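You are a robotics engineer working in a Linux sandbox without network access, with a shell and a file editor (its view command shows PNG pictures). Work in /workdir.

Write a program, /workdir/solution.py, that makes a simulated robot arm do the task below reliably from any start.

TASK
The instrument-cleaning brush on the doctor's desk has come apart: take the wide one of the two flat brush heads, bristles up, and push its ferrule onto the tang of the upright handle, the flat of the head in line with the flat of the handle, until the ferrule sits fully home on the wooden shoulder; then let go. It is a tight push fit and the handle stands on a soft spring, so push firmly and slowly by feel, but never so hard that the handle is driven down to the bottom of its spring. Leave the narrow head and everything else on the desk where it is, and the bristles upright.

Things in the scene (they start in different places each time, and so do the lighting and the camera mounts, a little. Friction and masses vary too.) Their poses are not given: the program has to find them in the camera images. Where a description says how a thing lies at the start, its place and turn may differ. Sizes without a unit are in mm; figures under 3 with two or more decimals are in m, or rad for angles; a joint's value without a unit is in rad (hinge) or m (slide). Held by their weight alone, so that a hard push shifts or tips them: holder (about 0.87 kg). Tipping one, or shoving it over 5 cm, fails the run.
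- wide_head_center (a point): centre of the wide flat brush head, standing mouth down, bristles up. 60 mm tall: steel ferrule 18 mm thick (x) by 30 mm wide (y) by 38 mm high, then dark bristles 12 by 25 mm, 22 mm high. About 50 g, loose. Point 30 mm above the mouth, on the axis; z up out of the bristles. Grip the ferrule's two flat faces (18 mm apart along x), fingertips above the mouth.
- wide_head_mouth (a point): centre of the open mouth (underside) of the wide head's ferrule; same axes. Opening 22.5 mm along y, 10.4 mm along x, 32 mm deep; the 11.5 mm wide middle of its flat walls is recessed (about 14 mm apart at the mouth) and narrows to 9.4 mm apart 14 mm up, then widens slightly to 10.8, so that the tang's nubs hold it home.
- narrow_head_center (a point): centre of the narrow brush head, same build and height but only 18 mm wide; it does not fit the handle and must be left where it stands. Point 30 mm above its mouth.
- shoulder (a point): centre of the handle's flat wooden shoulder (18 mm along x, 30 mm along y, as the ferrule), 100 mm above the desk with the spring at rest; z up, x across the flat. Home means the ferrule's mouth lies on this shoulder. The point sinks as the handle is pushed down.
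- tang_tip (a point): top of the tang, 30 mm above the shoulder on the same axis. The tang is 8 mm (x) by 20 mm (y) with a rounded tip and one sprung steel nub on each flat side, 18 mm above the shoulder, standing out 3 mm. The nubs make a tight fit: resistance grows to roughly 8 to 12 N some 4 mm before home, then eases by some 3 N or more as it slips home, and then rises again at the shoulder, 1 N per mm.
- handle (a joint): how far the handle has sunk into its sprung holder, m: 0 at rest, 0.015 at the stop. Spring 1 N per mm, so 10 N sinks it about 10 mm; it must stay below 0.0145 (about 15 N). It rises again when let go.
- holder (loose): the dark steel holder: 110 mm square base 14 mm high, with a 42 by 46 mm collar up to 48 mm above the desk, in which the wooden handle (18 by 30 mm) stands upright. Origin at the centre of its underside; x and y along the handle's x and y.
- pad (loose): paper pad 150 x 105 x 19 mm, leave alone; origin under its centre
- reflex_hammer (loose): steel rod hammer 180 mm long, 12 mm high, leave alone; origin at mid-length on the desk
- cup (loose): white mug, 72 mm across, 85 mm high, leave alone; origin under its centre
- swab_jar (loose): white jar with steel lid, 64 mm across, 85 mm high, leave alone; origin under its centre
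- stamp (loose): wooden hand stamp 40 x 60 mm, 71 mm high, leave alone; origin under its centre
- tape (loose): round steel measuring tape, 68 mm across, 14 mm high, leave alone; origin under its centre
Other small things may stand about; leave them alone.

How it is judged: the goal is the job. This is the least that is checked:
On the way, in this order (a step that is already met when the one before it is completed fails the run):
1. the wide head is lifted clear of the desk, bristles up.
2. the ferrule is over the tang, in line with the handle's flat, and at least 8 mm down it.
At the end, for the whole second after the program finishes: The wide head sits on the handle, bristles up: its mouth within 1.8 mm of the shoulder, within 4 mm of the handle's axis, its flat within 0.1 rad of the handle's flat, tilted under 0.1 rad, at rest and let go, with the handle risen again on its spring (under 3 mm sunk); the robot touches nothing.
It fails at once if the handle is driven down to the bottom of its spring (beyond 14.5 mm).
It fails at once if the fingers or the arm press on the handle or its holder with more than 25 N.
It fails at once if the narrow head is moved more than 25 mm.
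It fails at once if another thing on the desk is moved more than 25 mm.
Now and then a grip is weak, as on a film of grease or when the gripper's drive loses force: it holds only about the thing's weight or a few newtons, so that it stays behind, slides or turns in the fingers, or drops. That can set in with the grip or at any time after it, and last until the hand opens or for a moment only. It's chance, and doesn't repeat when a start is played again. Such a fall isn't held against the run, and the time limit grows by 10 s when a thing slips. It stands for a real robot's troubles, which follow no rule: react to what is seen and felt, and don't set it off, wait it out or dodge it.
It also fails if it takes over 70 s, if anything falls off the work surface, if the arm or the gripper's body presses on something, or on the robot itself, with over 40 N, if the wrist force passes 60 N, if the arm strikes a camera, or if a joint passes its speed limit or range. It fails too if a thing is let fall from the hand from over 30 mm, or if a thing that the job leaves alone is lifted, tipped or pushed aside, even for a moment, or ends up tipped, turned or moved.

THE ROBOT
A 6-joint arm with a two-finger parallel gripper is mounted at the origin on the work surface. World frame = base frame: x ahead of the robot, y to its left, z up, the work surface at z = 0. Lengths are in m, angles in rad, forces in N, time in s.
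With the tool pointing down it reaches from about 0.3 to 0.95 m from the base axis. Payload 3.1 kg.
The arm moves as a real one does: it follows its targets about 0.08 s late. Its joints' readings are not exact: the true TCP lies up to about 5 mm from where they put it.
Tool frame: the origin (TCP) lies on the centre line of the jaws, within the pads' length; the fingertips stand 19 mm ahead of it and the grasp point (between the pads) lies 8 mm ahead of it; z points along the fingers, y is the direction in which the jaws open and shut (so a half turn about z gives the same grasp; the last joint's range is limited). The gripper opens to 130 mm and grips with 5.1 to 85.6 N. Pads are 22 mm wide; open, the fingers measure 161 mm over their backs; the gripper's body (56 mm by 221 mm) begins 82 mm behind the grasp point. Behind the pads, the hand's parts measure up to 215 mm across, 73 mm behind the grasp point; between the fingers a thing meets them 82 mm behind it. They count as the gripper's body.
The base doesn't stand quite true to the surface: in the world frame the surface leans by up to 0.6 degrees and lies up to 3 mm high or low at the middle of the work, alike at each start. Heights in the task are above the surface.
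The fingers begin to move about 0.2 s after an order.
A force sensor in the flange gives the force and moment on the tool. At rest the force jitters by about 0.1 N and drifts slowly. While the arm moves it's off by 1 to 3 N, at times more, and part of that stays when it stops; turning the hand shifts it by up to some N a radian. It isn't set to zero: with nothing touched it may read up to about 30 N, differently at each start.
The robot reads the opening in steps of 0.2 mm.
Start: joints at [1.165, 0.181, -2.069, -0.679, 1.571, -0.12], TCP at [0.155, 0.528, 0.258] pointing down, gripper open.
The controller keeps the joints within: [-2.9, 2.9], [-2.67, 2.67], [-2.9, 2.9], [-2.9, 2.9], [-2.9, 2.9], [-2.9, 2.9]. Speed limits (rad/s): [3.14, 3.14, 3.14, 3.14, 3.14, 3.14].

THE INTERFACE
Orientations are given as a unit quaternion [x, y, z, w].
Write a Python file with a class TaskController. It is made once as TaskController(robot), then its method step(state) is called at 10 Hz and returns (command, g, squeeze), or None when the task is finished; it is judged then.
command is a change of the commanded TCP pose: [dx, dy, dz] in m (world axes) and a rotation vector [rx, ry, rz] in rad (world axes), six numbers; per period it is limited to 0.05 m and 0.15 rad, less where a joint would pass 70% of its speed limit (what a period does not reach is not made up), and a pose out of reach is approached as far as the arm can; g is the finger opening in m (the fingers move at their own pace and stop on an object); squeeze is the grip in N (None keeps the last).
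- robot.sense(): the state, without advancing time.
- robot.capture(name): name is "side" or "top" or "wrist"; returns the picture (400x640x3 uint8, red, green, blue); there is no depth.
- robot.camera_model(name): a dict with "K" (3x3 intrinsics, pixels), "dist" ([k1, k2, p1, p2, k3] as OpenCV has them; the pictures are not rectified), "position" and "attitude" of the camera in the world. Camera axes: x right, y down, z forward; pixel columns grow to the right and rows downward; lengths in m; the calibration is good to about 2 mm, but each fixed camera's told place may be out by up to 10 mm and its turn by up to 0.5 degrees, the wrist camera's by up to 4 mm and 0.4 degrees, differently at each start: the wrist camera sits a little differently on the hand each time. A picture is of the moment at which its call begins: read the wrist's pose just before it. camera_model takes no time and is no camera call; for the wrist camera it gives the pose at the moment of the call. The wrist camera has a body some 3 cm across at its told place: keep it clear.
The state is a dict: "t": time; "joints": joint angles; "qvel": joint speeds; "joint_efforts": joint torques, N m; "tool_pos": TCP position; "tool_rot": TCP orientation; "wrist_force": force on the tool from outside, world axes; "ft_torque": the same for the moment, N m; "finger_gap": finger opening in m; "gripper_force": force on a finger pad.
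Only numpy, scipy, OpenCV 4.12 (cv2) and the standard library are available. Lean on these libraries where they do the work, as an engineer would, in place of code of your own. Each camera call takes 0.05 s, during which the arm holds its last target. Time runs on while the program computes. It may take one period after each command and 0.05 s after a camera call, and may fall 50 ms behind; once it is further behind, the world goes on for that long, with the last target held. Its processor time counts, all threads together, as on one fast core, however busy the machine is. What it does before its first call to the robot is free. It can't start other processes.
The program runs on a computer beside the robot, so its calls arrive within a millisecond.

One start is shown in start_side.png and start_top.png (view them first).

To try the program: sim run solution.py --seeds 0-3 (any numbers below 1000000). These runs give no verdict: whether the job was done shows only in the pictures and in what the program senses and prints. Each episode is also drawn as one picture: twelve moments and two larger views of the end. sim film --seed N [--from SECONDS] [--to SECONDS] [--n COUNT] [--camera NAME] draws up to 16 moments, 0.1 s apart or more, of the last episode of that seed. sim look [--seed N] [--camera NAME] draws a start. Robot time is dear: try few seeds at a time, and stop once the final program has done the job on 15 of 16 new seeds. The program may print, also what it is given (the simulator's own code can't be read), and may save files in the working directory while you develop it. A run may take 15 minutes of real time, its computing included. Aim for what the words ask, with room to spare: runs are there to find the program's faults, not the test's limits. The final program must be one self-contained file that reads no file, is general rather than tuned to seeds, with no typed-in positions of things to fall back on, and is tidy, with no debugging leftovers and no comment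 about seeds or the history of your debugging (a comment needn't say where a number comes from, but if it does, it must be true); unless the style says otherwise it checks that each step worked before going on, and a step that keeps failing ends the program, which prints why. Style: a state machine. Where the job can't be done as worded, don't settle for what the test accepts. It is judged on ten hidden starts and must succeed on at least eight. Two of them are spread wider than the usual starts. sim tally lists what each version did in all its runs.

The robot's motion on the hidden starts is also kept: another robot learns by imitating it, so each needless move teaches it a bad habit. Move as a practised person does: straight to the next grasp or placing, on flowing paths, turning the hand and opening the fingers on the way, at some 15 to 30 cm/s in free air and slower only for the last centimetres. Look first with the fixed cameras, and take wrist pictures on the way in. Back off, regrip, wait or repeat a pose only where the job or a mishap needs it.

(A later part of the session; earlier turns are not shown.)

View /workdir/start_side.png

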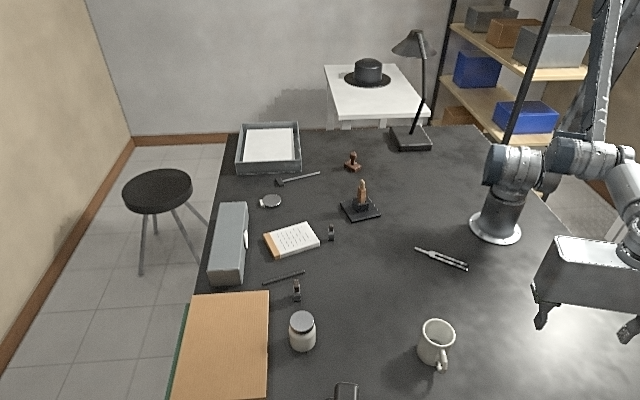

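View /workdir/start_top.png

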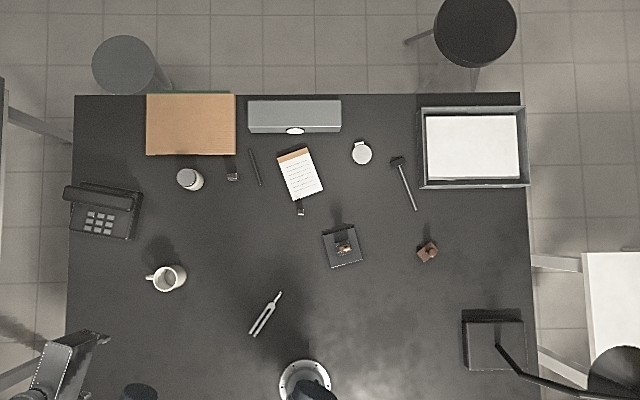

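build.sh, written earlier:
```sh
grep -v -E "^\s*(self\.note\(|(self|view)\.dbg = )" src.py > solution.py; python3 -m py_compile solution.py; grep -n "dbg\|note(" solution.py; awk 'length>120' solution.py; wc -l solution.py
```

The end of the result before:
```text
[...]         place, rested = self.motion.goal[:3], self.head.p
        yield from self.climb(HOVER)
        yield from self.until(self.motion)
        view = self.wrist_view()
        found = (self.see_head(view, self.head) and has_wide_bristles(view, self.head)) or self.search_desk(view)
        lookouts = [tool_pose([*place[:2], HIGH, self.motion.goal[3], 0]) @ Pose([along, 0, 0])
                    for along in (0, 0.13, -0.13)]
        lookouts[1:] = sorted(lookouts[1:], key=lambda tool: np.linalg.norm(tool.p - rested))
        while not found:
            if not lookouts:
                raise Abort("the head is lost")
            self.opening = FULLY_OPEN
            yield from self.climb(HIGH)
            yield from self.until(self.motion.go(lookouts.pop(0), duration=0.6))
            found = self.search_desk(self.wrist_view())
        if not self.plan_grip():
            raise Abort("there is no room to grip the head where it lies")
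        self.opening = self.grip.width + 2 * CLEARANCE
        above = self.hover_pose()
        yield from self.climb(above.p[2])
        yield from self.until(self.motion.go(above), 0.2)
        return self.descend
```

```bash
cd /workdir && cat build.sh && wc -l solution.py && sed -n 1,420p src.py
```

```bash
cd /workdir && sed -n 420,800p src.py
```

```bash
cd /workdir && sed -n 800,1200p src.py; sim tally
```

```text
grep -v -E "^\s*(self\.note\(|(self|view)\.dbg = )" src.py > solution.py; python3 -m py_compile solution.py; grep -n "dbg\|note(" solution.py; awk 'length>120' solution.py; wc -l solution.py
1148 solution.py
"""Push the wide brush head onto the tang of its handle.

The fixed cameras find the heads and the handle roughly. On the way in, edge models fitted to wrist
pictures find them to about a millimetre, and the push is then made by feel.

    survey -> approach -> descend -> grasp -> carry -> align -> enter -> push -> release

After a mishap: back_off (the mouth missed the tang), regrip (the head slipped on the tang),
set_down (it shifted in the air) and find_again (it stayed behind or fell).
"""
import copy
import itertools
from collections import Counter, deque, namedtuple

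import cv2
import numpy as np
from scipy import ndimage
from scipy.optimize import least_squares
from scipy.spatial.transform import Rotation

cv2.setNumThreads(1)

MM = 1e-3
UP = np.array([0.0, 0.0, 1.0])
CIRCLE = np.array([[np.cos(angle), np.sin(angle)] for angle in np.radians(range(0, 360, 15))])


# -------------------------------------------------------------------- geometry

def turn(rotvec):
    return cv2.Rodrigues(np.asarray(rotvec, float))[0]


def wrap(angle):
    return (angle + np.pi) % (2 * np.pi) - np.pi


class Pose:
    """A rigid transform: rotation matrix R, then translation p."""

    def __init__(self, p=(0, 0, 0), R=np.eye(3)):
        self.p, self.R = np.array(p, float), np.array(R, float)

    @classmethod
    def from_quat(cls, p, quat):
        return cls(p, Rotation.from_quat(quat).as_matrix())

    def __matmul__(self, other):
        return Pose(self.apply(other.p), self.R @ other.R)

    def apply(self, points):
        return np.asarray(points) @ self.R.T + self.p

    def inv(self):
        return Pose(-self.R.T @ self.p, self.R.T)

    def moved(self, twist):
        """Shifted by twist[:3] and turned about its own origin by twist[3:]."""
        return Pose(self.p + twist[:3], turn(twist[3:]) @ self.R)

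    def yawed(self, angle):
        return Pose(self.p, turn(angle * UP) @ self.R)

    def twist_to(self, other):
        return np.r_[other.p - self.p, Rotation.from_matrix(other.R @ self.R.T).as_rotvec()]


def box(x, y, z0, z1):
    """Lowest and highest corner of a box centred on the z axis, from sizes in mm."""
    return np.array([[-x / 2, -y / 2, z0], [x / 2, y / 2, z1]]) * MM


def box_edges(corners):
    return [(a, b) for a, b in itertools.combinations(itertools.product(*corners.T), 2)
            if np.count_nonzero(np.subtract(a, b)) == 1]


def first_hit(eye, rays, boxes):
    """How many ray lengths from the eye each ray first meets a box (infinite if never)."""
    reach = (np.asarray(boxes)[:, :, None] - eye) / (rays + 1e-12)
    enter, leave = reach.min(1).max(-1), reach.max(1).min(-1)
    return np.where((enter < leave) & (leave > 0), enter, np.inf).min(0)


def hidden(points, eye, boxes):
    return first_hit(eye, points - eye, boxes) < 1 if len(boxes) else np.zeros(len(points), bool)


class Shape:
    """Points sampled along the edges of a thing, and the boxes that can hide them."""

    def __init__(self, boxes, edges, spacing=2.5 * MM):
        points, steps = [], []
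        for a, b in np.array(edges):
            length = np.linalg.norm(b - a)
            count = int(np.clip(round(length / spacing), 2, 14))
            points += list(a + np.outer((np.arange(count) + 1) / (count + 1), b - a))
            steps += [(b - a) * spacing / length] * count
        self.points, self.steps = np.array(points), np.array(steps)
        self.boxes = [corners + np.array([[0.1], [-0.1]]) * MM for corners in boxes]


def head_shape(width):
    ferrule, bristles = box(18, width, 0, 38), box(12, width - 5.5, 38, 60)
    return Shape([ferrule, bristles], box_edges(ferrule) + box_edges(bristles), 2 * MM)


def handle_shape():
    """Holder and handle, measured inside their bevels. The wood's edges are the clearest and count twice."""
    base, collar, slot = box(107, 107, 0, 14), box(41.5, 45.5, 14, 48), box(20, 32, 14, 48)
    wood, tang = box(18, 30, 48, 100), box(8, 20, 100, 126)
    edges = [(a, b) for part in (base, slot) for a, b in box_edges(part) if a[2] == part[1, 2]]
    edges += [(a, b) for a, b in box_edges(wood) if b[2] == wood[1, 2]] * 2
    edges += [(a, b) for a, b in box_edges(tang) if a[2] == tang[0, 2]]
    return Shape([base, collar, wood, tang], edges + box_edges(collar))


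def finger_shape(gap):
    """The outline of the fingers as the wrist camera sees it, in the tool frame. The tips count thrice."""
    outline = np.array([[11, 3, -4], [11, 3, 19], [11, 9.7, 19], [11, 9.7, -8.7], [11, 17, -30]]) * MM
    outline[:, 1] += gap / 2
    edges = [edge for line in (outline, outline * [1, -1, 1]) for edge in zip(line, line[1:])]
    return Shape([], edges + [edges[1], edges[5]] * 2)


def finger_boxes(gap):
    """The space the fingers take up, in the tool frame."""
    parts = np.array([[[-12, 0.5, -10], [12, 11, 20]], [[-12, 3, -60], [12, 19, -10]]]) * MM
    parts[..., 1] += gap / 2
    return list(parts) + list(np.sort(parts * [1, -1, 1], axis=1))


WIDE, NARROW, HANDLE = head_shape(30), head_shape(18), handle_shape()
SHOULDER, TANG, BASE = 100 * MM, 30 * MM, 14 * MM


# ---------------------------------------------------------------------- vision

FAINT_EDGE = 3.5        # the edge strength that counts half
GOOD_FIT = 0.45         # the least score at which a shape is taken as found
SURE_FIT = 0.6          # the score at which it needs no other evidence
BRISTLES = 7.0, 55.0    # how much browner than the desk bristles are; wood is browner still

# How far a fit may stray from where it starts: x, y, z and the turns about them.
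MOUNT_SPREAD = np.array([4 * MM, 4 * MM, 4 * MM, 0.001, 0.001, 0.004])
HEAD_SPREAD = np.array([5 * MM, 5 * MM, 2 * MM, 0.004, 0.004, 0.2])
HANDLE_SPREAD = np.array([5 * MM, 5 * MM, 1 * MM, 0.004, 0.004, 0.2])
HELD_SPREAD = np.array([1 * MM, 0.5 * MM, 0.5 * MM, 0.003, 0.005, 0.003])
ON_TANG_SPREAD = np.array([1 * MM, 1 * MM, 3 * MM, 0.04, 0.04, 0.04])

Match = namedtuple("Match", "score pose")


class View:
    """A picture and the camera that took it."""

    def __init__(self, image, model):
        self.image, self.camera = image, Pose.from_quat(model["position"], model["attitude"])
        self.K, self.dist = np.asarray(model["K"]), np.asarray(model["dist"])
        self.last_row = image.shape[0] - 6
        self.blockers = []
        smooth = cv2.GaussianBlur(np.sqrt(image.astype(np.float32) + 10), (0, 0), 0.7)
        # Two channels: brightness, and red less blue.
        self.smooth = cv2.transform(smooth, 20 * np.array([[0.33, 0.34, 0.33], [1.6, 0.0, -1.6]]))

    def project(self, points):
        local = (np.asarray(points) - self.camera.p) @ self.camera.R
        xy = local[..., :2] / local[..., 2:]
        r2 = (xy ** 2).sum(-1, keepdims=True)
        radial = 1 + r2 * (self.dist[0] + r2 * (self.dist[1] + r2 * self.dist[4]))
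        return xy * radial * np.diag(self.K)[:2] + self.K[:2, 2]

    def on_plane(self, pixel, height):
        xy = cv2.undistortPoints(np.reshape(pixel, (1, 1, 2)).astype(float), self.K, self.dist)
        ray = self.camera.R @ np.r_[xy.ravel(), 1]
        return self.camera.p + ray * (height - self.camera.p[2]) / ray[2]

    def sample(self, pixels):
        spots = pixels.reshape(-1, *pixels.shape[-2:]).astype(np.float32)
        values = cv2.remap(self.smooth, spots, None, cv2.INTER_LINEAR, borderMode=cv2.BORDER_REPLICATE)
        return values.reshape(pixels.shape)

    def brownness(self, points, radius):
        """How much browner the picture is at each point than on a circle of that many pixels about them."""
        pixels = self.project(points)
        return self.sample(pixels)[:, 1] - np.median(self.sample(pixels.mean(0) + radius * CIRCLE)[:, 1])

    def edges(self, shape, pose):
        """The shape's edge points in sight, their pixels and edge normals, and the share that is in sight."""
        facing = ~hidden(shape.points, pose.inv().apply(self.camera.p), shape.boxes)
        points, steps = shape.points[facing], shape.steps[facing]
        along = self.project(pose.apply(points + steps)) - self.project(pose.apply(points))
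        length = np.linalg.norm(along, axis=1)
        # Foreshortened edges keep only as many points as their length in the picture warrants.
        worth = np.minimum(1, length / np.percentile(length, 75))
        kept = np.diff(np.floor(np.cumsum(worth)), prepend=0) > 0
        points, normals = points[kept], along[kept] @ [[0, 1], [-1, 0]] / length[kept, None]
        world = pose.apply(points)
        pixels = self.project(world)
        seen = (pixels > 5).all(1) & (pixels < [self.image.shape[1] - 6, self.last_row]).all(1)
        for frame, boxes in self.blockers:
            local = frame.inv()
            seen &= ~hidden(local.apply(world), local.apply(self.camera.p), boxes)
        return points[seen], pixels[seen], normals[seen], seen.mean()

    def contrast(self, pixels, normals, offsets):
        """Edge strength across each point's edge, at half-pixel offsets along its normal."""
        steps = np.r_[offsets[0] - 0.5, offsets, offsets[-1] + 0.5]
        spots = pixels[:, None] + steps[:, None] * normals[:, None]
        along = (normals @ [[0, 1], [-1, 0]])[:, None]
        profile = np.mean([self.sample(spots + k * along) for k in (-1.2, 0, 1.2)], 0)
        return np.linalg.norm(profile[:, 2:] - profile[:, :-2], axis=-1)


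class WristView(View):
    """A wrist picture; mount is the camera's offset from its told place, in the tool frame."""

    def __init__(self, image, model, state, mount):
        super().__init__(image, model)
        self.tool, self.gap = Pose.from_quat(state["tool_pos"], state["tool_rot"]), state["finger_gap"]
        self.told = self.tool.inv() @ self.camera
        self.camera = self.tool @ Pose(mount) @ self.told
        self.last_row = 310   # the gripper's body fills the picture below this
        self.blockers = [(self.tool, finger_boxes(self.gap))]

    def from_tool(self, mount, fingers_block=True):
        """The same picture with the tool frame as its world."""
        view = copy.copy(self)
        view.camera = Pose(mount) @ self.told
        view.blockers = [(Pose(), finger_boxes(self.gap))] if fingers_block else []
        return view

    def past(self, held):
        """The same picture with the held head in the way."""
        view = copy.copy(self)
        view.blockers = self.blockers + [(self.tool @ held, [box(21, 33, -1.5, 62)])]
        return view


def best(matches):
    return max(matches, key=lambda match: match.score)


def search(view, shape, poses, radius, zoom=1):
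    """For each pose, the best match when its edges slide over the picture by up to radius pixels."""
    outlines = [view.edges(shape, pose) for pose in poses]
    pixels = np.vstack([outline[1] for outline in outlines])
    if not len(pixels):
        return [Match(0.0, pose) for pose in poses]
    corner = np.floor(pixels.min(0)) - radius - 2
    size = ((pixels.max(0) - corner + radius + 3) * zoom).astype(int)
    patch = cv2.warpAffine(view.smooth, np.c_[np.eye(2) / zoom, corner], tuple(size),
                           flags=cv2.INTER_LINEAR | cv2.WARP_INVERSE_MAP, borderMode=cv2.BORDER_REPLICATE)
    gx, gy = (cv2.Sobel(patch, -1, *order, scale=zoom / 8) for order in ((1, 0), (0, 1)))
    xx, xy, yy = (cv2.GaussianBlur((a * b).sum(-1), (0, 0), 0.6) for a, b in ((gx, gx), (gx, gy), (gy, gy)))
    layers = []   # one per edge direction
    for angle in np.arange(12) * np.pi / 12:
        c, s = np.float32(np.cos(angle)), np.float32(np.sin(angle))
        across = c * c * xx + 2 * c * s * xy + s * s * yy
        layers.append(across / (across + 2 * (xx + yy - across) + FAINT_EDGE ** 2))
    reach = int(radius * zoom)
    windows = np.lib.stride_tricks.sliding_window_view(np.array(layers), (2 * reach + 1,) * 2, (1, 2))
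    matches = []
    for pose, (points, pixels, normals, share) in zip(poses, outlines):
        if share < 0.15:
            matches.append(Match(0.0, pose))
            continue
        column, row = np.round((pixels - corner) * zoom).astype(int).T - reach
        layer = np.round(np.arctan2(normals[:, 1], normals[:, 0]) * 12 / np.pi).astype(int) % 12
        _, score, _, where = cv2.minMaxLoc(windows[layer, row, column].mean(0))
        middle = pose.apply(points.mean(0))
        found = view.on_plane(view.project(middle) + (np.array(where) - reach) / zoom, middle[2])
        matches.append(Match(score, Pose(pose.p + found - middle, pose.R)))
    return matches


def refine(sightings, pose, spread, prior=None, windows=(3.0, 2.0, 1.5)):
    """Fit a pose to the edges in (view, shape) pairs; spread is the prior's uncertainty per twist axis."""
    prior = prior or pose
    twist, score = prior.twist_to(pose), 0.0
    for window in windows:
        offsets = np.arange(-window, window + 0.1, 0.5)
        found, agreement = [], []
        for view, shape in sightings:
            points, pixels, normals, share = view.edges(shape, prior.moved(twist))
            if share < 0.15:
                continue
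            strength = view.contrast(pixels, normals, offsets)
            inner = strength[:, 1:-1]
            is_peak = (inner >= strength[:, :-2]) & (inner > strength[:, 2:])
            merit = is_peak * np.sqrt(inner) * np.exp(-0.5 * (offsets[1:-1] / window) ** 2)
            rows, peak = np.arange(len(points)), merit.argmax(1) + 1
            before, at, after = (strength[rows, peak + k] for k in (-1, 0, 1))
            shift = offsets[peak] + 0.25 * np.clip((after - before) / (2 * at - before - after + 1e-6), -1, 1)
            weight = is_peak.any(1) * at ** 2 / (at ** 2 + FAINT_EDGE ** 2)
            found.append((view, points, pixels + shift[:, None] * normals, normals * np.sqrt(weight)[:, None]))
            agreement.append(weight * np.exp(-0.5 * shift ** 2))
        if not found:
            break

        def residuals(change):
            trial = prior.moved(twist + change * spread)
            misses = np.concatenate([((view.project(trial.apply(points)) - targets) * normals).sum(1)
                                     for view, points, targets, normals in found])
            return np.r_[0.5 * misses / np.sqrt(1 + np.abs(misses) / 0.7), twist / spread + change]

        twist = twist + least_squares(residuals, np.zeros(6), method="lm", xtol=1e-3, ftol=1e-3).x * spread
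        score = np.concatenate(agreement).mean()
    return Match(score, prior.moved(twist))


def locate(view, shape, poses, spread, radius=5):
    """Search near the poses, refine the three best matches and keep the winner."""
    matches = sorted(search(view, shape, poses, radius), key=lambda match: -match.score)
    return best(refine([(view, shape)], match.pose, spread) for match in matches[:3])


def fan(pose, reach, step):
    """A pose turned either way about the vertical, by up to reach degrees."""
    return [pose.yawed(angle) for angle in np.radians(np.arange(-reach, reach + step / 2, step))]


def has_wide_bristles(view, pose):
    """Whether the picture shows bristles over the whole width of a wide head at a pose."""
    tufts = pose.apply(np.array([[0, y, 57] for y in range(-10, 11, 5)]) * MM)
    brown = view.brownness(tufts, 70)[view.project(tufts)[:, 1] < view.last_row]
    view.dbg = brown
    return len(brown) > 0 and BRISTLES[0] < brown.min() and brown.max() < BRISTLES[1]


def brown_patches(view):
    """Centres of the patches that have the colour and about the size of bristles."""
    picture = view.smooth[:view.last_row]
    bright, brown = cv2.split(picture - np.median(picture[::4, ::4], axis=(0, 1)))
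    mask = ((brown > BRISTLES[0]) & (bright < 65)).astype(np.uint8)
    mask = cv2.morphologyEx(mask, cv2.MORPH_OPEN, np.ones((5, 5)))
    count, labels, stats, centres = cv2.connectedComponentsWithStats(mask)
    area = stats[:, cv2.CC_STAT_AREA]
    return centres[(area > 120) & (area < 4000) & (ndimage.mean(brown, labels, range(count)) < BRISTLES[1])]


def match_at(view, shape, rest, pixel):
    """The best match of a head that rests in a given way, at any turn, with its bristles at a pixel."""
    poses = []
    for pose in fan(rest, 176, 8):
        bristles = pose.apply([0, 0, 52 * MM])
        poses.append(Pose(pose.p + view.on_plane(pixel, bristles[2]) - bristles, pose.R))
    score, pose = best(search(view, shape, poses, 10))
    if view.edges(shape, pose)[3] < 0.7:
        return Match(0.0, pose)
    return Match((score + locate(view, shape, fan(pose, 4, 4), HEAD_SPREAD).score) / 2, pose)


class Imprint:
    """The pattern of edges along the held head's middle, as the wrist camera saw it at the grip.

    Sought again in later pictures, it tells whether the head has slid. Views are in the tool frame.
    """

    SLIDES = np.arange(-20, 20.1, 0.5) * MM

    def __init__(self, view, held):
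        eye, angles = view.camera.p * [1, 0, 1], np.arange(0.1, 0.65, 0.0012)
        rays = np.c_[-np.sin(angles), np.zeros_like(angles), np.cos(angles)]
        depth = first_hit(held.inv().apply(eye), rays @ held.R, [box(18, 30, -4, 38), box(12, 25, 38, 60)])
        points = eye + (rays * depth[:, None].clip(0, 1))[np.isfinite(depth)]
        points = points[view.project(points)[:, 1] < view.last_row]
        self.points = points + np.outer(np.linspace(-3.5, 3.5, 7) * MM, [0, 1, 0])[:, None]
        self.axis = held.R[:, 2]
        self.pattern = self.read(view, np.zeros(1))[0][0]

    def read(self, view, slides):
        pixels = view.project(self.points + np.outer(slides, self.axis)[:, None, None])
        slope = np.linalg.norm(np.gradient(view.sample(pixels).mean(1), axis=1), axis=-1)
        slope /= ndimage.gaussian_filter1d(slope, 10, axis=1) + 0.5
        return ndimage.gaussian_filter1d(slope, 1.2, axis=1), pixels[:, 0, :, 1] < view.last_row

    def slide(self, view):
        """How far the head has slid along its axis since the last look; None if it has turned or gone."""
        patterns, seen = self.read(view, self.SLIDES)
        likeness = np.array([np.corrcoef(pattern[valid], self.pattern[valid])[0, 1] * np.sqrt(valid.mean())
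                             if valid.sum() > 20 else 0.0 for pattern, valid in zip(patterns, seen)])
        steady = np.abs(self.SLIDES) <= 1.2 * MM
        self.dbg = likeness[steady].max(), self.SLIDES[steady][likeness[steady].argmax()], likeness[~steady].max(), self.SLIDES[~steady][likeness[~steady].argmax()]
        index = np.argmax(likeness + 0.15 * steady)
        if likeness[index] < (0.25 if steady[index] else 0.5):
            return None
        # The reflections in the steel change as the hand moves, so the pattern keeps learning.
        self.pattern = np.where(seen[index], (self.pattern + patterns[index]) / 2, self.pattern)
        slide = 0.0 if steady[index] else self.SLIDES[index]
        self.points = self.points + slide * self.axis
        return slide


def woodiness(image):
    red, _, blue = cv2.split(cv2.GaussianBlur(image.astype(np.float32), (0, 0), 0.8))
    return (((red - blue) / (red + 20) - 0.12) / 0.15).clip(0, 1)


def texture(image):
    grey = cv2.GaussianBlur(cv2.cvtColor(image, cv2.COLOR_RGB2GRAY).astype(np.float32), (0, 0), 0.7)
    energy = cv2.GaussianBlur(np.abs(cv2.Laplacian(grey, -1)), (0, 0), 1.3)
    return ((energy - 3.5) / 5.5).clip(0, 1)


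def paleness(image):
    red = cv2.GaussianBlur(image[..., 0], (0, 0), 1)
    excess = cv2.morphologyEx(red, cv2.MORPH_TOPHAT, np.ones((75, 75), np.uint8))
    return ((excess.astype(np.float32) - 45) / 30).clip(0, 1)


class Survey:
    """Finds things on the desk by sweeping both fixed cameras' pictures over a grid of places within reach."""

    CELL = 4 * MM

    def __init__(self, side, top):
        self.side, self.top = side, top
        axes = np.arange(0.26, 0.84, self.CELL), np.arange(-0.46, 0.48, self.CELL)
        self.grid = np.dstack(np.meshgrid(*axes, indexing="ij"))
```

```text
        self.grid = np.dstack(np.meshgrid(*axes, indexing="ij"))

    def layer(self, view, picture, height):
        """The picture resampled on the grid, at a height above the desk."""
        coarse = self.grid[::4, ::4]
        pixels = view.project(np.dstack([coarse, np.full(coarse.shape[:2], height)])).astype(np.float32)
        pixels = cv2.warpAffine(pixels, np.c_[4 * np.eye(2), [0, 0]], self.grid.shape[1::-1],
                                borderMode=cv2.BORDER_REPLICATE)
        return cv2.remap(picture, pixels, None, cv2.INTER_LINEAR)

    def ring(self, layer, inner, outer):
        """The layer's mean over a ring about each cell."""
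        n = int(outer / self.CELL)
        radius = np.hypot(*np.mgrid[-n:n + 1, -n:n + 1]) * self.CELL
        kernel = ((radius >= inner) & (radius <= outer)).astype(np.float32)
        return cv2.filter2D(layer, -1, kernel / kernel.sum())

    def peaks(self, score, count):
        cells = np.argwhere((score == ndimage.maximum_filter(score, 15)) & (score > 0.15))
        cells = sorted(map(tuple, cells), key=lambda cell: -score[cell])[:count]
        return [(Pose(np.r_[self.grid[cell], 0]), cell) for cell in cells]

    def match(self, shape, poses, zoom):
        """The best of the poses in both pictures: its score, and where each camera, off by its own bit, sees it."""
        above, beside = search(self.top, shape, poses, 4, zoom), search(self.side, shape, poses, 7, zoom)
        return max((((a.score + b.score) / 2, a.pose, b.pose) for a, b in zip(above, beside)), key=lambda m: m[0])

    def handle(self):
        """The handle is a slim column of wood colour on a square base."""
        side, top = woodiness(self.side.image), woodiness(self.top.image)
        column = np.mean([self.layer(self.side, side, z) for z in (0.06, 0.075, 0.09, 0.105)], 0)
        column -= (np.roll(column, 8, 0) + np.roll(column, -8, 0)) / 2
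        above = self.layer(self.top, top, SHOULDER)
        spot = self.ring(above, 0, 12 * MM) - 2 * self.ring(above, 26 * MM, 44 * MM)
        score = np.sqrt(cv2.GaussianBlur(column, (0, 0), 1).clip(0, 1) * spot.clip(0, 1))
        matches = [Match(*self.match(HANDLE, fan(place, 87, 6), 1)[:2]) for place, _ in self.peaks(score, 4)]
        return best(matches + [Match(0.0, None)])

    def heads(self, handle):
        """Poses that may be the wide head's, likeliest first.

        A head is a small, finely textured column with bare desk around it, brown on top and grey below.
        """
        side, top = texture(self.side.image), texture(self.top.image)
        slices = np.array([self.layer(self.side, side, z) for z in (0.005, 0.02, 0.035, 0.05)])
        flanks = np.array([np.roll(slices[2], cells, 0) for cells in (-7, 7)])
        column = (slices.min(0) + slices.mean(0) - flanks.min(0) - flanks.mean(0) / 2) / 2
        column = cv2.dilate(cv2.GaussianBlur(column, (0, 0), 1).clip(0, 1), np.ones((5, 7)))
        above = self.layer(self.top, top, 0.035)
        spot = (self.ring(above, 0, 9 * MM) - self.ring(above, 24 * MM, 34 * MM)).clip(0, 1)
        pale = self.ring(self.layer(self.top, paleness(self.top.image), 0.035), 0, 22 * MM)
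        score = np.sqrt(spot * (0.3 + 0.7 * column)) * (1.1 - 2.5 * pale).clip(0, 1)
        score[(np.abs((self.grid - handle.p[:2]) @ handle.R[:2, :2]) < 70 * MM).all(-1)] = 0
        found = []
        for place, cell in self.peaks(score, 10):
            wide, narrow = self.match(WIDE, fan(place, 84, 12), 2), self.match(NARROW, fan(place, 37.5, 15), 2)
            fit, from_top, from_side = wide if wide[0] > narrow[0] else narrow
            brown = self.side.brownness(from_side.apply(np.outer([58, 52, 20, 10], MM * UP)), 14)
            tip, foot = (brown.reshape(2, 2).mean(1) / 10).clip(0, 1)
            rim = self.top.project(from_top.p + 0.03 * UP) + 9.5 * CIRCLE
            clutter = np.percentile(ndimage.map_coordinates(top, rim.T[::-1], order=1), 90)
            merit = 4 * spot[cell] + 10 * column[cell] + 10 * fit + 7 * tip - 6 * foot - 6 * clutter
            found.append((merit, wide[0] - narrow[0], wide[1]))
        found.sort(key=lambda head: -head[0])
        self.dbg = list(found)
        # Between two clear heads only the width decides.
        found[:2] = sorted(found[:2], key=lambda head: -min(head[0], 17) - 40 * head[1])
        return [pose for _, _, pose in found]

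    def crockery(self):
        """Points on top of the pale things of about the size of the cup and the jar, taken to be as tall."""
        pale = (self.layer(self.top, paleness(self.top.image), 0.085) > 0.7).astype(np.uint8)
        solid = cv2.morphologyEx(ndimage.binary_fill_holes(pale).astype(np.uint8), cv2.MORPH_OPEN, np.ones((7, 7)))
        _, labels, stats, _ = cv2.connectedComponentsWithStats(solid)
        places = self.grid[(solid > 0) & (stats[labels, cv2.CC_STAT_AREA] * self.CELL ** 2 < 0.1 ** 2)]
        return np.c_[places, np.full(len(places), 0.085)]


# ---------------------------------------------------------------------- motion

PERIOD = 0.1
DOWN = turn([0, 0, np.pi / 2]) @ turn([np.pi, 0, 0])   # tool pointing down, jaws along the world's x


def tool_pose(coords):
    """The tool pose for path coordinates: x, y, z, yaw, and pitch about the jaw axis."""
    return Pose(coords[:3], turn(coords[3] * UP) @ DOWN @ turn([0, coords[4], 0]))


def tool_coords(pose):
    yaw = np.arctan2(pose.R[1, 1], pose.R[0, 1])
    local = (turn(yaw * UP) @ DOWN).T @ pose.R
    return np.r_[pose.p, yaw, np.arctan2(local[0, 2], local[2, 2])]


def last_joint(tool):
    """About the angle of the arm's last joint at a tool pose."""
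    wrist = tool.apply([0, 0, -0.3])
    bearing = np.arctan2(wrist[1], wrist[0]) - np.arcsin(min(1, 0.066 / np.hypot(*wrist[:2])))
    axis = tool.R.T @ [-np.sin(bearing), np.cos(bearing), 0]
    return wrap(-np.pi / 2 - np.arctan2(axis[1], axis[0]))


class Stroke:
    """One smooth displacement: speed up, cruise, slow down."""

    RAMP = 0.6

    def __init__(self, delta, duration, time=0.0):
        self.delta, self.duration, self.time = delta, duration, time

    @property
    def left(self):
        return max(0.0, round(self.duration - self.time, 6))

    def share(self):
        ramp = min(self.RAMP, self.duration / 2)

        def ramped(t):
            t = max(t, 0.0)
            return t - ramp / 2 if t > ramp else (t - ramp / np.pi * np.sin(np.pi * t / ramp)) / 2

        cruise_end = self.duration - ramp
        return (ramped(self.time) - ramped(self.time - cruise_end)) / cruise_end


class Motion:
    """The tool's path as a sum of overlapping strokes, so that corners blend and corrections flow in."""

    TURN_RATE = 1.1

    def __init__(self, tool):
        self.commanded = tool
        self.coords = self.goal = tool_coords(tool)
        self.strokes = []
        self.pace, self.last_command = np.zeros(5), np.zeros(6)
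        self.in_contact = False

    @property
    def left(self):
        return max((stroke.left for stroke in self.strokes), default=0.0)

    def delta_to(self, tool):
        """From the present goal to a tool pose, turning the way that keeps the last joint within its range."""
        delta = tool_coords(tool) - self.goal
        winding = last_joint(tool) - last_joint(tool_pose(self.goal)) + delta[3]
        delta[3] -= 2 * np.pi * np.round(winding / (2 * np.pi))
        return delta

    def add(self, delta, speed=0.28, duration=0.3):
        cruise = max(np.linalg.norm(delta[:3]) / speed, np.linalg.norm(delta[3:]) / self.TURN_RATE)
        ramp = min(Stroke.RAMP, max(cruise, np.sqrt(0.4 * cruise)))
        self.strokes.append(Stroke(delta, max(duration, cruise + ramp)))
        self.goal = self.goal + delta
        return self.strokes[-1]

    def go(self, tool, **pace):
        return self.add(self.delta_to(tool), **pace)

    def rise(self, height, **pace):
        return self.add(np.r_[0, 0, height, 0, 0], **pace)

    def creep(self, offset):
        """Move by a small offset within this period."""
        self.goal = self.goal + np.r_[offset, 0, 0]

    def brake(self):
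        """Drop what is planned and slow to a stop."""
        self.strokes = [Stroke(2 * self.pace, 4 * PERIOD, 2 * PERIOD)]
        self.goal = self.coords + self.pace
        return self.strokes[0]

    def command(self, tool):
        """The next command. While the arm is slow and touches nothing, its standing error is trimmed out."""
        if not self.in_contact:
            error = self.commanded.twist_to(tool) + 0.8 * self.last_command
            haste = np.linalg.norm(self.last_command.reshape(2, 3), axis=1) / [6 * MM, 0.02]
            self.commanded = self.commanded.moved(0.25 * error / (1 + np.repeat(haste, 3) ** 2))
        for stroke in self.strokes:
            stroke.time += PERIOD
        self.strokes = [stroke for stroke in self.strokes if stroke.left > 0]
        coords = self.goal - sum(stroke.delta * (1 - stroke.share()) for stroke in self.strokes)
        self.coords, self.pace = coords, coords - self.coords
        twist = self.commanded.twist_to(tool_pose(coords))
        self.last_command = twist / max(1, np.linalg.norm(twist[:3]) / 0.05, np.linalg.norm(twist[3:]) / 0.15)
        self.commanded = self.commanded.moved(self.last_command)
        return self.last_command


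# ------------------------------------------------------------------------ task

SPRING = 1000.0         # N/m
SQUEEZE = 60.0          # N
PUSH_LIMIT = 13.0       # N: above the nubs' resistance, below the bottom of the spring
HOVER = 0.13            # a TCP height with the fingertips clear of the cup and the jar
HIGH = 0.21             # a TCP height with a hanging head clear of the tang
CLEARANCE = 11 * MM     # between each open finger and the ferrule
FULLY_OPEN = 0.13
JOINT6_RANGE = 2.8
AIMS = np.array([[0, 0, 0], [0, 2, 0], [0, -2, 0], [1.5, 0, 0], [-1.5, 0, 0], [0, 4, 0], [0, -4, 0]]) * MM

# The ways a head can rest, with its axis or its mouth that high above the ground: standing, on a flat, on an edge.
RESTS = [Pose(), Pose(9 * MM * UP, turn([0, np.pi / 2, 0])), Pose(15 * MM * UP, turn([np.pi / 2, 0, 0]))]

Grip = namedtuple("Grip", "head width")   # the head's pose in the tool frame, and its width between the fingers


def make_grip(pitch=0.0, height=27 * MM, offset=0.0, by_edges=False):
    """A grip on the ferrule, with the grasp point at a height above the mouth and an offset from the axis."""
    tool = tool_pose([0, offset, height, 0, pitch]) @ Pose([0, 0, -8 * MM])
    if by_edges:
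        return Grip((Pose().yawed(np.pi / 2) @ tool).inv(), 30 * MM)
    return Grip(tool.inv(), 18 * MM)


def stands(head):
    return head.R[2, 2] > 0.5


def grips_for(head):
    """The grips that suit the way a head rests, best first."""
    if stands(head):
        return [make_grip(pitch) for pitch in (0, 0.2, -0.2, 0.35, -0.35, 0.5, -0.5)]
    # A fallen head is taken with the hand leaning over its bristles; leaning the other way then stands it up.
    on_flat = abs(head.R[2, 0]) > 0.5
    offset = (9 if on_flat else 3) * MM
    return [make_grip(np.radians(lean - 90), 22 * MM, offset, on_flat) for lean in (35, 45, 25, 55)]


def half_turns(pose):
    """The heads and the handle look the same when turned half about their axes."""
    return pose, pose @ Pose().yawed(np.pi)


class Abort(Exception):
    """The job cannot go on."""


class TaskController:
    """A state machine. Each state is a generator that yields once per period and returns the next state."""

    def __init__(self, robot):
        self.robot = robot
        self.state = self.tool = self.motion = None
        self.opening = FULLY_OPEN
        self.forces = deque(maxlen=3)
        self.tare = None
        self.mount = np.zeros(3)            # the wrist camera's offset from its told place
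        self.finger_views = deque(maxlen=3)
        self.handle = self.head = None      # poses in the world; the head's is where it last rested
        self.ground = 0.0                   # the height of the head's origin where it rests
        self.candidates, self.bystanders = [], []
        self.crockery = None
        self.grip = self.held = self.imprint = None
        self.aim = AIMS[0]
        self.on_tang = False
        self.height_known = True            # whether the mouth's height in the hand is known to a millimetre
        self.mishaps = Counter()
        self.machine = self.run()

    def step(self, state):
        self.state = state
        self.tool = Pose.from_quat(state["tool_pos"], state["tool_rot"])
        self.motion = self.motion or Motion(self.tool)
        self.forces.append(state["wrist_force"])
        if next(self.machine, "finished") == "finished":
            return None
        return self.motion.command(self.tool), self.opening, SQUEEZE

    def run(self):
        state = self.survey
        try:
            while state:
                self.note('STATE', state.__name__)
                state = yield from state()
        except Abort as reason:
            print(f"Giving up in state '{state.__name__}': {reason}.")
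            yield from self.until(self.motion.brake())

    def mishap(self, what, allowed=3):
        print(f"{self.state['t']:.1f} s: {what}")
        self.mishaps[what] += 1
        if self.mishaps[what] > allowed:
            raise Abort(f"{what}, {self.mishaps[what]} times")
        return self.mishaps[what]

    # ---- Moving and feeling

    @staticmethod
    def until(stroke, left=0.0):
        while stroke.left > left:
            yield

    def climb(self, height):
        """Rise straight up if the tool is below a height; the next move may blend in."""
        if self.motion.goal[2] < height - 5 * MM:
            yield from self.until(self.motion.rise(height - self.motion.goal[2]), 0.2)

    def holding(self):
        return abs(self.state["finger_gap"] - self.grip.width) < 1.5 * MM

    def empty(self):
        return self.state["finger_gap"] < 8 * MM

    def grip_is_weak(self):
        return self.state["gripper_force"] < SQUEEZE / 2

    def while_holding(self, stroke, left=0.0):
        while stroke.left > left and self.holding():
            yield

    def open_fingers(self):
        self.opening = self.grip.width + 2 * CLEARANCE
        for _ in range(15):
            yield
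            if self.state["finger_gap"] > self.grip.width + CLEARANCE:
                self.motion.in_contact = False
                return
        raise Abort("the fingers do not open")

    def force(self):
        return self.state["wrist_force"] - self.tare

    def give_way(self, force, speed):
        """Move up or down for one period, yielding to sideways force."""
        sideways = force[:2] - force[:2].clip(-0.7, 0.7)
        self.motion.creep(np.r_[(0.12 * MM * sideways).clip(-0.5 * MM, 0.5 * MM), speed * PERIOD])

    def feel_down(self, lowest, speed):
        """Creep down to a height, or until something is felt; then come just clear of it."""
        self.tare = np.median(self.forces, 0)
        while self.motion.goal[2] > lowest:
            self.motion.creep(-speed * PERIOD * UP)
            yield
            if self.force()[2] > 3:
                yield from self.until(self.motion.rise(self.tool.p[2] + 1.5 * MM - self.motion.goal[2]))
                return

    def unload(self):
        """Rise until the handle is back up on its spring."""
        for _ in range(20):
            force = self.force()
            if force[2] < 3:
                return
            self.give_way(force, np.interp(force[2], [3, 8], [0.012, 0.028]))
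            yield

    # ---- Planning

    def over_head(self, height):
        return Pose(height * UP) @ self.head @ self.grip.head.inv()

    def over_handle(self, height):
        """The tool pose that holds the mouth at a height above the shoulder."""
        return self.handle @ Pose(self.aim + (SHOULDER + height) * UP) @ self.held.inv()

    def mouth_height(self):
        """Of the held head, above the shoulder's place of rest."""
        return (self.tool @ self.held).p[2] - self.handle.p[2] - SHOULDER

    def turns_to(self, pose, held):
        """The half turns of a head's pose that the hand can take it to, the nearer one first."""
        tools = [(option @ held.inv(), option) for option in half_turns(pose)]
        tools.sort(key=lambda entry: abs(self.motion.delta_to(entry[0])[3]))
        return [option for tool, option in tools if tool.R[2, 2] < 0 and abs(last_joint(tool)) < JOINT6_RANGE]

    def plan_grip(self):
        """Choose a grip at which the gripper's body is clear of everything tall; tells if there is one."""
        tall = [self.crockery, self.handle.apply(np.outer([0.05, 0.07, 0.09, 0.11, 0.13], UP))]
        tall += [[other.p + 0.06 * UP] for other in self.bystanders]
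        for grip in grips_for(self.head):
            for head in self.turns_to(self.head, grip.head):
                x, y, z = (grip.head @ head.inv()).apply(np.vstack(tall)).T
                if not np.any((np.abs(x) < 0.048) & (np.abs(y) < 0.13) & (z < -0.058)):
                    self.head, self.grip = head, grip
                    return True
        return False

    def hover_pose(self, height=None):
        """The tool pose straight above the grip: by default higher if the handle stands near the way there."""
        tool = self.head @ self.grip.head.inv()
```

```text
        tool = self.head @ self.grip.head.inv()
        way = np.linspace(self.tool.p[:2], tool.p[:2], 30)
        near = np.linalg.norm(way - self.handle.p[:2], axis=1).min() < 0.1
        tool.p[2] = height or HOVER + 0.045 * near
        return tool

    # ---- Looking

    def fixed_view(self, name):
        model = self.robot.camera_model(name)
        return View(self.robot.capture(name), model)

    def wrist_view(self, calibrate=False):
        """A wrist picture; the fingers in it can serve to find where the camera really sits."""
        state, model = self.robot.sense(), self.robot.camera_model("wrist")
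        view = WristView(self.robot.capture("wrist"), model, state, self.mount)
        if calibrate:
            local, shape = view.from_tool(np.zeros(3), fingers_block=False), finger_shape(view.gap)
            start = Pose(-self.mount)
            if not self.finger_views:
                start = best(search(local, shape, [Pose(z * MM * UP) for z in range(-4, 5, 2)], 14)).pose
            self.finger_views.append((local, shape))
            fit = refine(self.finger_views, start, MOUNT_SPREAD, Pose())
            self.mount = -fit.pose.p
            view.camera = view.tool @ Pose(self.mount) @ view.told
            self.note('mount', self.mount * 1e3, fit.score)
        return view

    def see_head(self, view, start):
        """Fit the resting head near a starting pose; tells whether it is there."""
        start = Pose(np.r_[start.p[:2], self.ground], start.R)
        fit = locate(view, WIDE, fan(start, 7, 3.5), HEAD_SPREAD, radius=8)
        self.note('head', fit.score, fit.pose.p * 1e3, np.arctan2(fit.pose.R[1, 0], fit.pose.R[0, 0]), has_wide_bristles(view, fit.pose), view.dbg.round(0), view.tool.p * 1e3, view.gap)
        if fit.score > GOOD_FIT:
            self.head = Pose(fit.pose.p, start.R).yawed(start.twist_to(fit.pose)[5])
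        return fit.score > GOOD_FIT

    def see_handle(self, view, roughly_known=False):
        """Fit the holder and handle past the held head; tells whether they are there."""
        view, start = view.past(self.held), Pose(self.handle.p * [1, 1, 0], self.handle.R)
        if roughly_known:
            start = best(search(view, HANDLE, fan(start, 12, 3), 26)).pose
        fit = locate(view, HANDLE, fan(start, 3, 1.5), HANDLE_SPREAD)
        self.note('handle', fit.score, fit.pose.apply(SHOULDER * UP) * 1e3, np.arctan2(fit.pose.R[1, 0], fit.pose.R[0, 0]))
        if fit.score > GOOD_FIT:
            foot = fit.pose.apply(SHOULDER * UP) - SHOULDER * UP
            self.handle = Pose(foot, start.R).yawed(start.twist_to(fit.pose)[5])
        return fit.score > GOOD_FIT

    def see_slide(self, view):
        """Update the head's pose in the hand; returns how far it has slid, or None if it has turned or gone."""
        slide = self.imprint.slide(view.from_tool(self.mount)) if self.holding() else None
        self.note('slide', slide, getattr(self.imprint, 'dbg', ''))
        if slide:
            self.held, self.height_known = self.held @ Pose(slide * UP), False
        return slide

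    def note_hold(self, view, expected):
        """Measure the head's pose in the hand and take its imprint."""
        view = view.from_tool(self.mount)
        self.held = Pose(refine([(view, WIDE)], expected, HELD_SPREAD, windows=(1.5,)).pose.p, expected.R)
        self.imprint = Imprint(view, self.held)
        self.note('held0', self.held.p * 1e3, expected.p * 1e3)

    def head_on_tang(self, view):
        """The pose of the head if it is on the tang, home or not. Only partly on, it may lean."""
        poses = [self.handle @ Pose((SHOULDER + gap * MM) * UP, turn([lean, 0, 0]))
                 for gap in range(0, 25, 3) for lean in ((0,) if gap < 15 else (-0.2, -0.1, 0, 0.1, 0.2))]
        fit = locate(view, WIDE, poses, ON_TANG_SPREAD, radius=4)
        found = fit.score > SURE_FIT or (fit.score > GOOD_FIT and has_wide_bristles(view, fit.pose))
        self.note('ontang', fit.score, self.handle.inv().apply(fit.pose.p) * 1e3, self.handle.R.T @ self.handle.twist_to(fit.pose)[3:], found, has_wide_bristles(view, fit.pose), view.dbg.round(0))
        return fit.pose if found else None

    def search_desk(self, view):
        """Look for the head near the hand, standing or fallen; tells whether it is there."""
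        finds = []
        for pixel in brown_patches(view):
            place = view.on_plane(pixel, 0.055)
            if np.linalg.norm((place - view.tool.p)[:2]) > 0.25 or any(
                    np.linalg.norm((place - other.p)[:2]) < 0.025 for other in self.bystanders):
                continue
            on_holder = np.abs(self.handle.inv().apply(view.on_plane(pixel, 0.02))[:2]).max() < 0.055
            rests = [Pose(BASE * on_holder * UP) @ rest for rest in RESTS]
            matches = [match_at(view, WIDE, rest, pixel) for rest in rests]
            score, pose = best(matches)
            rival = match_at(view, NARROW, rests[0 if stands(pose) else 1], pixel)
            self.note('desk', pixel, [m.score for m in matches], rival.score, pose.p * 1e3, pose.R[2], has_wide_bristles(view, pose), view.dbg.round(0))
            if score > max(GOOD_FIT + 0.1, rival.score - 0.05) and has_wide_bristles(view, pose):
                finds.append(Match(2 * score - rival.score, pose))
        if not finds:
            return False
        start = best(finds).pose
        self.ground = start.p[2]
        return self.see_head(view, start)

    # ---- States

    def survey(self):
        """Find the handle and the likeliest heads with the fixed cameras."""
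        desk = Survey(self.fixed_view("side"), self.fixed_view("top"))
        score, self.handle = desk.handle()
        if score < GOOD_FIT:
            self.mishap("the fixed cameras do not see the handle")
            yield
            return self.survey
        self.candidates, self.crockery = desk.heads(self.handle), desk.crockery()
        self.bystanders = self.candidates[1:2]
        self.note('survey', score, self.handle.p, [(h.p) for h in self.candidates[:2]])
        self.wrist_view(calibrate=True)
        return self.approach

    def approach(self):
        """Fly to the next candidate and make sure on the way in that it is the wide head."""
        if not self.candidates:
            raise Abort("the wide head is not found")
        surveyed = self.head = self.candidates.pop(0)
        self.bystanders = [other for other in self.bystanders if other is not surveyed]
        if not self.plan_grip():
            self.grip = make_grip()
        above = self.hover_pose()
        yield from self.climb(above.p[2])
        stroke = self.motion.go(above)
        yield from self.until(stroke, 0.8)
        self.opening = self.grip.width + 2 * CLEARANCE
        for left in (0.5, 0.2, 0.0):
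            yield from self.until(stroke, left)
            view = self.wrist_view()
            if view.edges(WIDE, self.head)[3] > 0.9 or left == 0:
                start = best(search(view, WIDE, fan(surveyed, 86, 7.5), 32)).pose
                if self.see_head(view, start) and has_wide_bristles(view, self.head):
                    break
            yield
        else:
            self.mishap("this is not the wide head", allowed=5)
            self.bystanders.append(surveyed)
            return self.approach
        # The top camera is about as far off at the handle as it proved to be here.
        self.handle.p[:2] += (self.head.p - surveyed.p)[:2]
        if not self.plan_grip():
            raise Abort("there is no room to grip the head")
        yield from self.until(self.motion.go(self.hover_pose(above.p[2]), duration=0.5), 0.4)
        yield from self.until(stroke, 0.3)
        return self.descend

    def descend(self):
        """Lower the fingers about the head, correcting from wrist pictures; at a fallen one, end by feel."""
        self.tare = np.median(self.forces, 0)
        short = 0.0 if stands(self.head) else 15 * MM
        stroke = self.motion.go(self.over_head(short), speed=0.2, duration=0.9)
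        seen = False
        for left, calibrate in ((0.65, False), (0.45, not self.mishaps)):
            yield from self.until(stroke, left)
            seen |= self.see_head(self.wrist_view(calibrate), self.head)
            self.motion.go(self.over_head(short), duration=0.4)
            yield
        while self.motion.left > 0.1:
            if not seen or self.force()[2] > 15:
                self.mishap("the way down to the head is not clear", allowed=2)
                return self.find_again
            yield
        if short:
            yield from self.until(self.motion)
            yield from self.feel_down(self.over_head(0).p[2], 0.012)
        return self.grasp

    def grasp(self):
        """Close on the ferrule and note how it sits in the hand."""
        self.opening = 0.0
        if not self.on_tang:
            self.see_head(self.wrist_view(), self.head)
        for _ in range(15):
            if self.state["finger_gap"] > self.grip.width + CLEARANCE:
                self.tare = np.median(self.forces, 0)
            else:
                self.motion.in_contact = True
            steady = self.holding()
            yield
            if steady and self.holding():
                break
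        else:
            self.mishap("the fingers missed the ferrule")
            return self.find_again
        if self.grip_is_weak():
            self.mishap("the grip is weak")
            yield from self.open_fingers()
            return self.grasp
        seen = self.tool.inv() @ self.head
        centred = Pose(np.r_[seen.p[0], self.grip.head.p[1], seen.p[2]], self.grip.head.R)
        self.note_hold(self.wrist_view(), centred)
        if not self.on_tang:
            return self.carry
        upright = Pose((tool_pose(self.motion.goal) @ self.held).p, self.handle.R)
        yield from self.until(self.motion.go(upright @ self.held.inv()))
        return self.push

    def carry(self):
        """Lift the head and bring it over the tang in one arc."""
        self.motion.in_contact = False
        fallen = not stands(self.head)
        self.handle = self.turns_to(self.handle, self.held)[0]
        lift = self.motion.rise(self.over_handle(TANG + 30 * MM).p[2] - self.motion.goal[2])
        yield from self.while_holding(lift, lift.duration - 0.3)
        slide = self.see_slide(self.wrist_view())
        if slide is None or slide < -2 * MM or self.grip_is_weak():
            self.mishap("the grip does not hold in the lift")
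            return self.set_down
        if fallen:
            yield from self.while_holding(lift, 0.3)
        stroke = self.motion.go(self.over_handle(TANG + 30 * MM), duration=1.1)
        yield from self.while_holding(stroke, 0.3)
        if fallen and self.holding():
            self.note_hold(self.wrist_view(), self.held)   # stood up, it reflects other things
        return self.align

    def align(self):
        """Line the mouth up with the tang from pictures that show both."""
        for first, duration, left in ((True, 0.8, 0.4), (False, 0.4, 0.1), (False, 0.3, 0.3)):
            view = self.wrist_view()
            if self.see_slide(view) is None:
                self.mishap("the head slipped on the way")
                return self.set_down
            if not self.see_handle(view, roughly_known=first):
                self.mishap("the wrist camera does not see the handle")
                yield from self.until(self.motion.go(self.over_handle(TANG + 30 * MM)))
                return self.align
            self.motion.go(self.over_handle(TANG + 8 * MM), duration=duration)
            yield from self.while_holding(self.motion, left)
        return self.enter

    def enter(self):
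        """Slip the mouth over the tang's tip."""
        readings = list(self.forces)
        self.tare = np.median(readings, 0)
        while self.holding() and self.mouth_height() > TANG - 9 * MM:
            self.motion.in_contact = self.mouth_height() < TANG + MM
            if not self.motion.in_contact:
                readings.append(self.state["wrist_force"])
                self.tare = np.median(readings, 0)
            force = self.force()
            self.note('enter', self.handle.inv().apply((self.tool @ self.held).p) * 1e3 - [0, 0, 100], self.handle.R.T @ force)
            if force[2] > 3.5:
                break
            self.give_way(force * self.motion.in_contact, -0.02)
            yield
        if self.see_slide(self.wrist_view()) is None:
            self.mishap("the head slipped on the way")
            return self.set_down
        if self.mouth_height() + self.force()[2] / SPRING > TANG - 5 * MM:
            return self.back_off
        self.on_tang = True
        return self.push

    def push(self):
        """Push by feel: over the nubs' peak, through the easing, and on until the shoulder answers."""
        self.motion.in_contact = True
        force, peak, valley = self.force(), 0.0, None
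        for period in range(1, 100):
            force = 0.3 * force + 0.7 * self.force()
            load = force[2]
            gap = self.mouth_height() + load / SPRING
            self.note('push', self.handle.inv().apply((self.tool @ self.held).p) * 1e3 - [0, 0, 100], self.handle.R.T @ force, gap * 1e3, self.state["finger_gap"], self.state["gripper_force"])
            if valley is None:
                peak = max(peak, load)
            if valley is not None or (peak > 6 and load < peak - 1.5):
                valley = load if valley is None else min(load, valley)
            # An easing well short of the shoulder was a catch giving way, not the nubs.
            if valley is not None and load > valley + 2.5 and gap > 5 * MM and self.height_known:
                valley = None
            answered = valley is not None and load > valley + 2.5
            closed_up = self.height_known and gap < 1.5 * MM
            ended = answered or load > PUSH_LIMIT - (1.2 if closed_up else 0)
            if gap < -7 * MM or ((ended or period % 6 == 0) and self.see_slide(self.wrist_view()) != 0):
                break
            if ended:
                yield from self.unload()
                if answered or gap < 2.5 * MM or not self.height_known:
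                    easing = "no easing" if valley is None else f"eased to {valley:.1f} N"
                    print(f"Home: peak {peak:.1f} N, {easing}, last {load:.1f} N, gap {gap / MM:.1f} mm.")
                    return self.release
                self.mishap("the ferrule stuck short of the shoulder", allowed=1)
                return self.regrip
            self.give_way(force, -np.interp(load, [1, 6, 9, 12], [0.02, 0.014, 0.009, 0.005]))
            yield
        self.mishap("the head slipped in the push")
        yield from self.unload()
        return self.regrip

    def release(self):
        """Let go, rise clear and see that the head has stayed on."""
        yield from self.open_fingers()
        yield from self.until(self.motion.rise(0.06, speed=0.2))
        head = self.head_on_tang(self.wrist_view())
        if head is None or head.p[2] > self.handle.p[2] + SHOULDER + 14 * MM:
            self.mishap("the head is not seen seated", allowed=1)
            return self.regrip
        print("The head sits on the handle.")
        return None

    def back_off(self):
        """Lift off the tang's tip and aim a little to one side."""
        self.aim = AIMS[self.mishap("the mouth missed the tang", allowed=len(AIMS)) - 1]
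        yield from self.until(self.motion.rise(15 * MM), 0.1)
        self.motion.in_contact = False
        yield from self.until(self.motion.go(self.over_handle(TANG + 20 * MM)), 0.1)
        return self.align

    def regrip(self):
        """Leave the head on the tang and take a fresh grip."""
        yield from self.open_fingers()
        head = self.head_on_tang(self.wrist_view())
        if head is None:
            return self.find_again
        self.head, self.on_tang, self.height_known = head, True, False
        yield from self.until(self.motion.go(self.hover_pose(self.motion.goal[2]), speed=0.1), 0.2)
        yield from self.until(self.motion.go(self.over_head(0), speed=0.1))
        return self.grasp

    def set_down(self):
        """Put a head that has shifted in the fingers back where it rested, unless it has landed on the tang."""
        yield from self.until(self.motion.brake())
        over_tang = np.linalg.norm(((self.tool @ self.held).p - self.handle.p)[:2]) < 0.02
        if over_tang and (self.empty() or self.head_on_tang(self.wrist_view())):
            return self.regrip
        if self.tool.p[2] > SHOULDER:
            self.motion.in_contact = False
            for via, left in ((Pose(np.r_[self.tool.p[:2], HIGH], self.tool.R), 0.2),
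                              (self.hover_pose(HIGH), 0.2), (self.over_head(0.05), 0.0)):
                stroke = self.motion.go(via)
                while stroke.left > left and not self.empty():
                    yield
        if self.empty():
            yield from self.until(self.motion.brake())
            return self.regrip if over_tang else self.find_again
        yield from self.feel_down(self.over_head(-3 * MM).p[2], 0.022)
        return self.find_again

    def find_again(self):
        """Find the head on the desk with the wrist camera, and come over it for a new grip."""
        self.on_tang, self.height_known = False, True
        self.motion.brake()
        yield from self.open_fingers()
        place, rested = self.motion.goal[:3], self.head.p
        yield from self.climb(HOVER)
        yield from self.until(self.motion)
        view = self.wrist_view()
        found = (self.see_head(view, self.head) and has_wide_bristles(view, self.head)) or self.search_desk(view)
        lookouts = [tool_pose([*place[:2], HIGH, self.motion.goal[3], 0]) @ Pose([along, 0, 0])
                    for along in (0, 0.13, -0.13)]
        lookouts[1:] = sorted(lookouts[1:], key=lambda tool: np.linalg.norm(tool.p - rested))
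        while not found:
            if not lookouts:
                raise Abort("the head is lost")
            self.opening = FULLY_OPEN
            yield from self.climb(HIGH)
            yield from self.until(self.motion.go(lookouts.pop(0), duration=0.6))
            found = self.search_desk(self.wrist_view())
        if not self.plan_grip():
            raise Abort("there is no room to grip the head where it lies")
        self.opening = self.grip.width + 2 * CLEARANCE
        above = self.hover_pose()
        yield from self.climb(above.p[2])
        yield from self.until(self.motion.go(above), 0.2)
        return self.descend
versions 1-9: 96 runs
version 10, dev.py: 1 runs, on seeds 10; peak wrist force 12 N, highest fall 15 mm, largest shift of a thing to be left alone 0 mm
version 11, dev.py: 1 runs, on seeds 0; peak wrist force 62 N, highest fall 103 mm, largest shift of a thing to be left alone 0 mm
version 12, dev.py: 1 runs, on seeds 0; peak wrist force 6 N, highest fall 103 mm, largest shift of a thing to be left alone 0 mm
version 13, dev.py: 1 runs, on seeds 0; peak wrist force 42 N, highest fall 128 mm, largest shift of a thing to be left alone 0 mm
version 14, dev.py: 4 runs, on seeds 0,2,4,10; peak wrist force 11 N, highest fall 126 mm, largest shift of a thing to be left alone 268 mm
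version 15, dev.py: 1 runs, on seeds 12; peak wrist force 12 N, highest fall 0 mm, largest shift of a thing to be left alone 0 mm
version 16, dev.py: 1 runs, on seeds 13; peak wrist force 9 N, highest fall 0 mm, largest shift of a thing to be left alone 0 mm
version 17, dev.py: 1 runs, on seeds 14; peak wrist force 10 N, highest fall 0 mm, largest shift of a thing to be left alone 0 mm
version 18, dev.py: 1 runs, on seeds 15; peak wrist force 10 N, highest fall 6 mm, largest shift of a thing to be left alone 0 mm
version 19, dev.py: 2 runs, on seeds 17,20; peak wrist force 14 N, highest fall 83 mm, largest shift of a thing to be left alone 0 mm
version 20, dev.py: 1 runs, on seeds 15; peak wrist force 14 N, highest fall 5 mm, largest shift of a thing to be left alone 0 mm
version 21, dev.py: 2 runs, on seeds 18-19; peak wrist force 11 N, highest fall 13 mm, largest shift of a thing to be left alone 0 mm
The program as it stands hasn't run.
```

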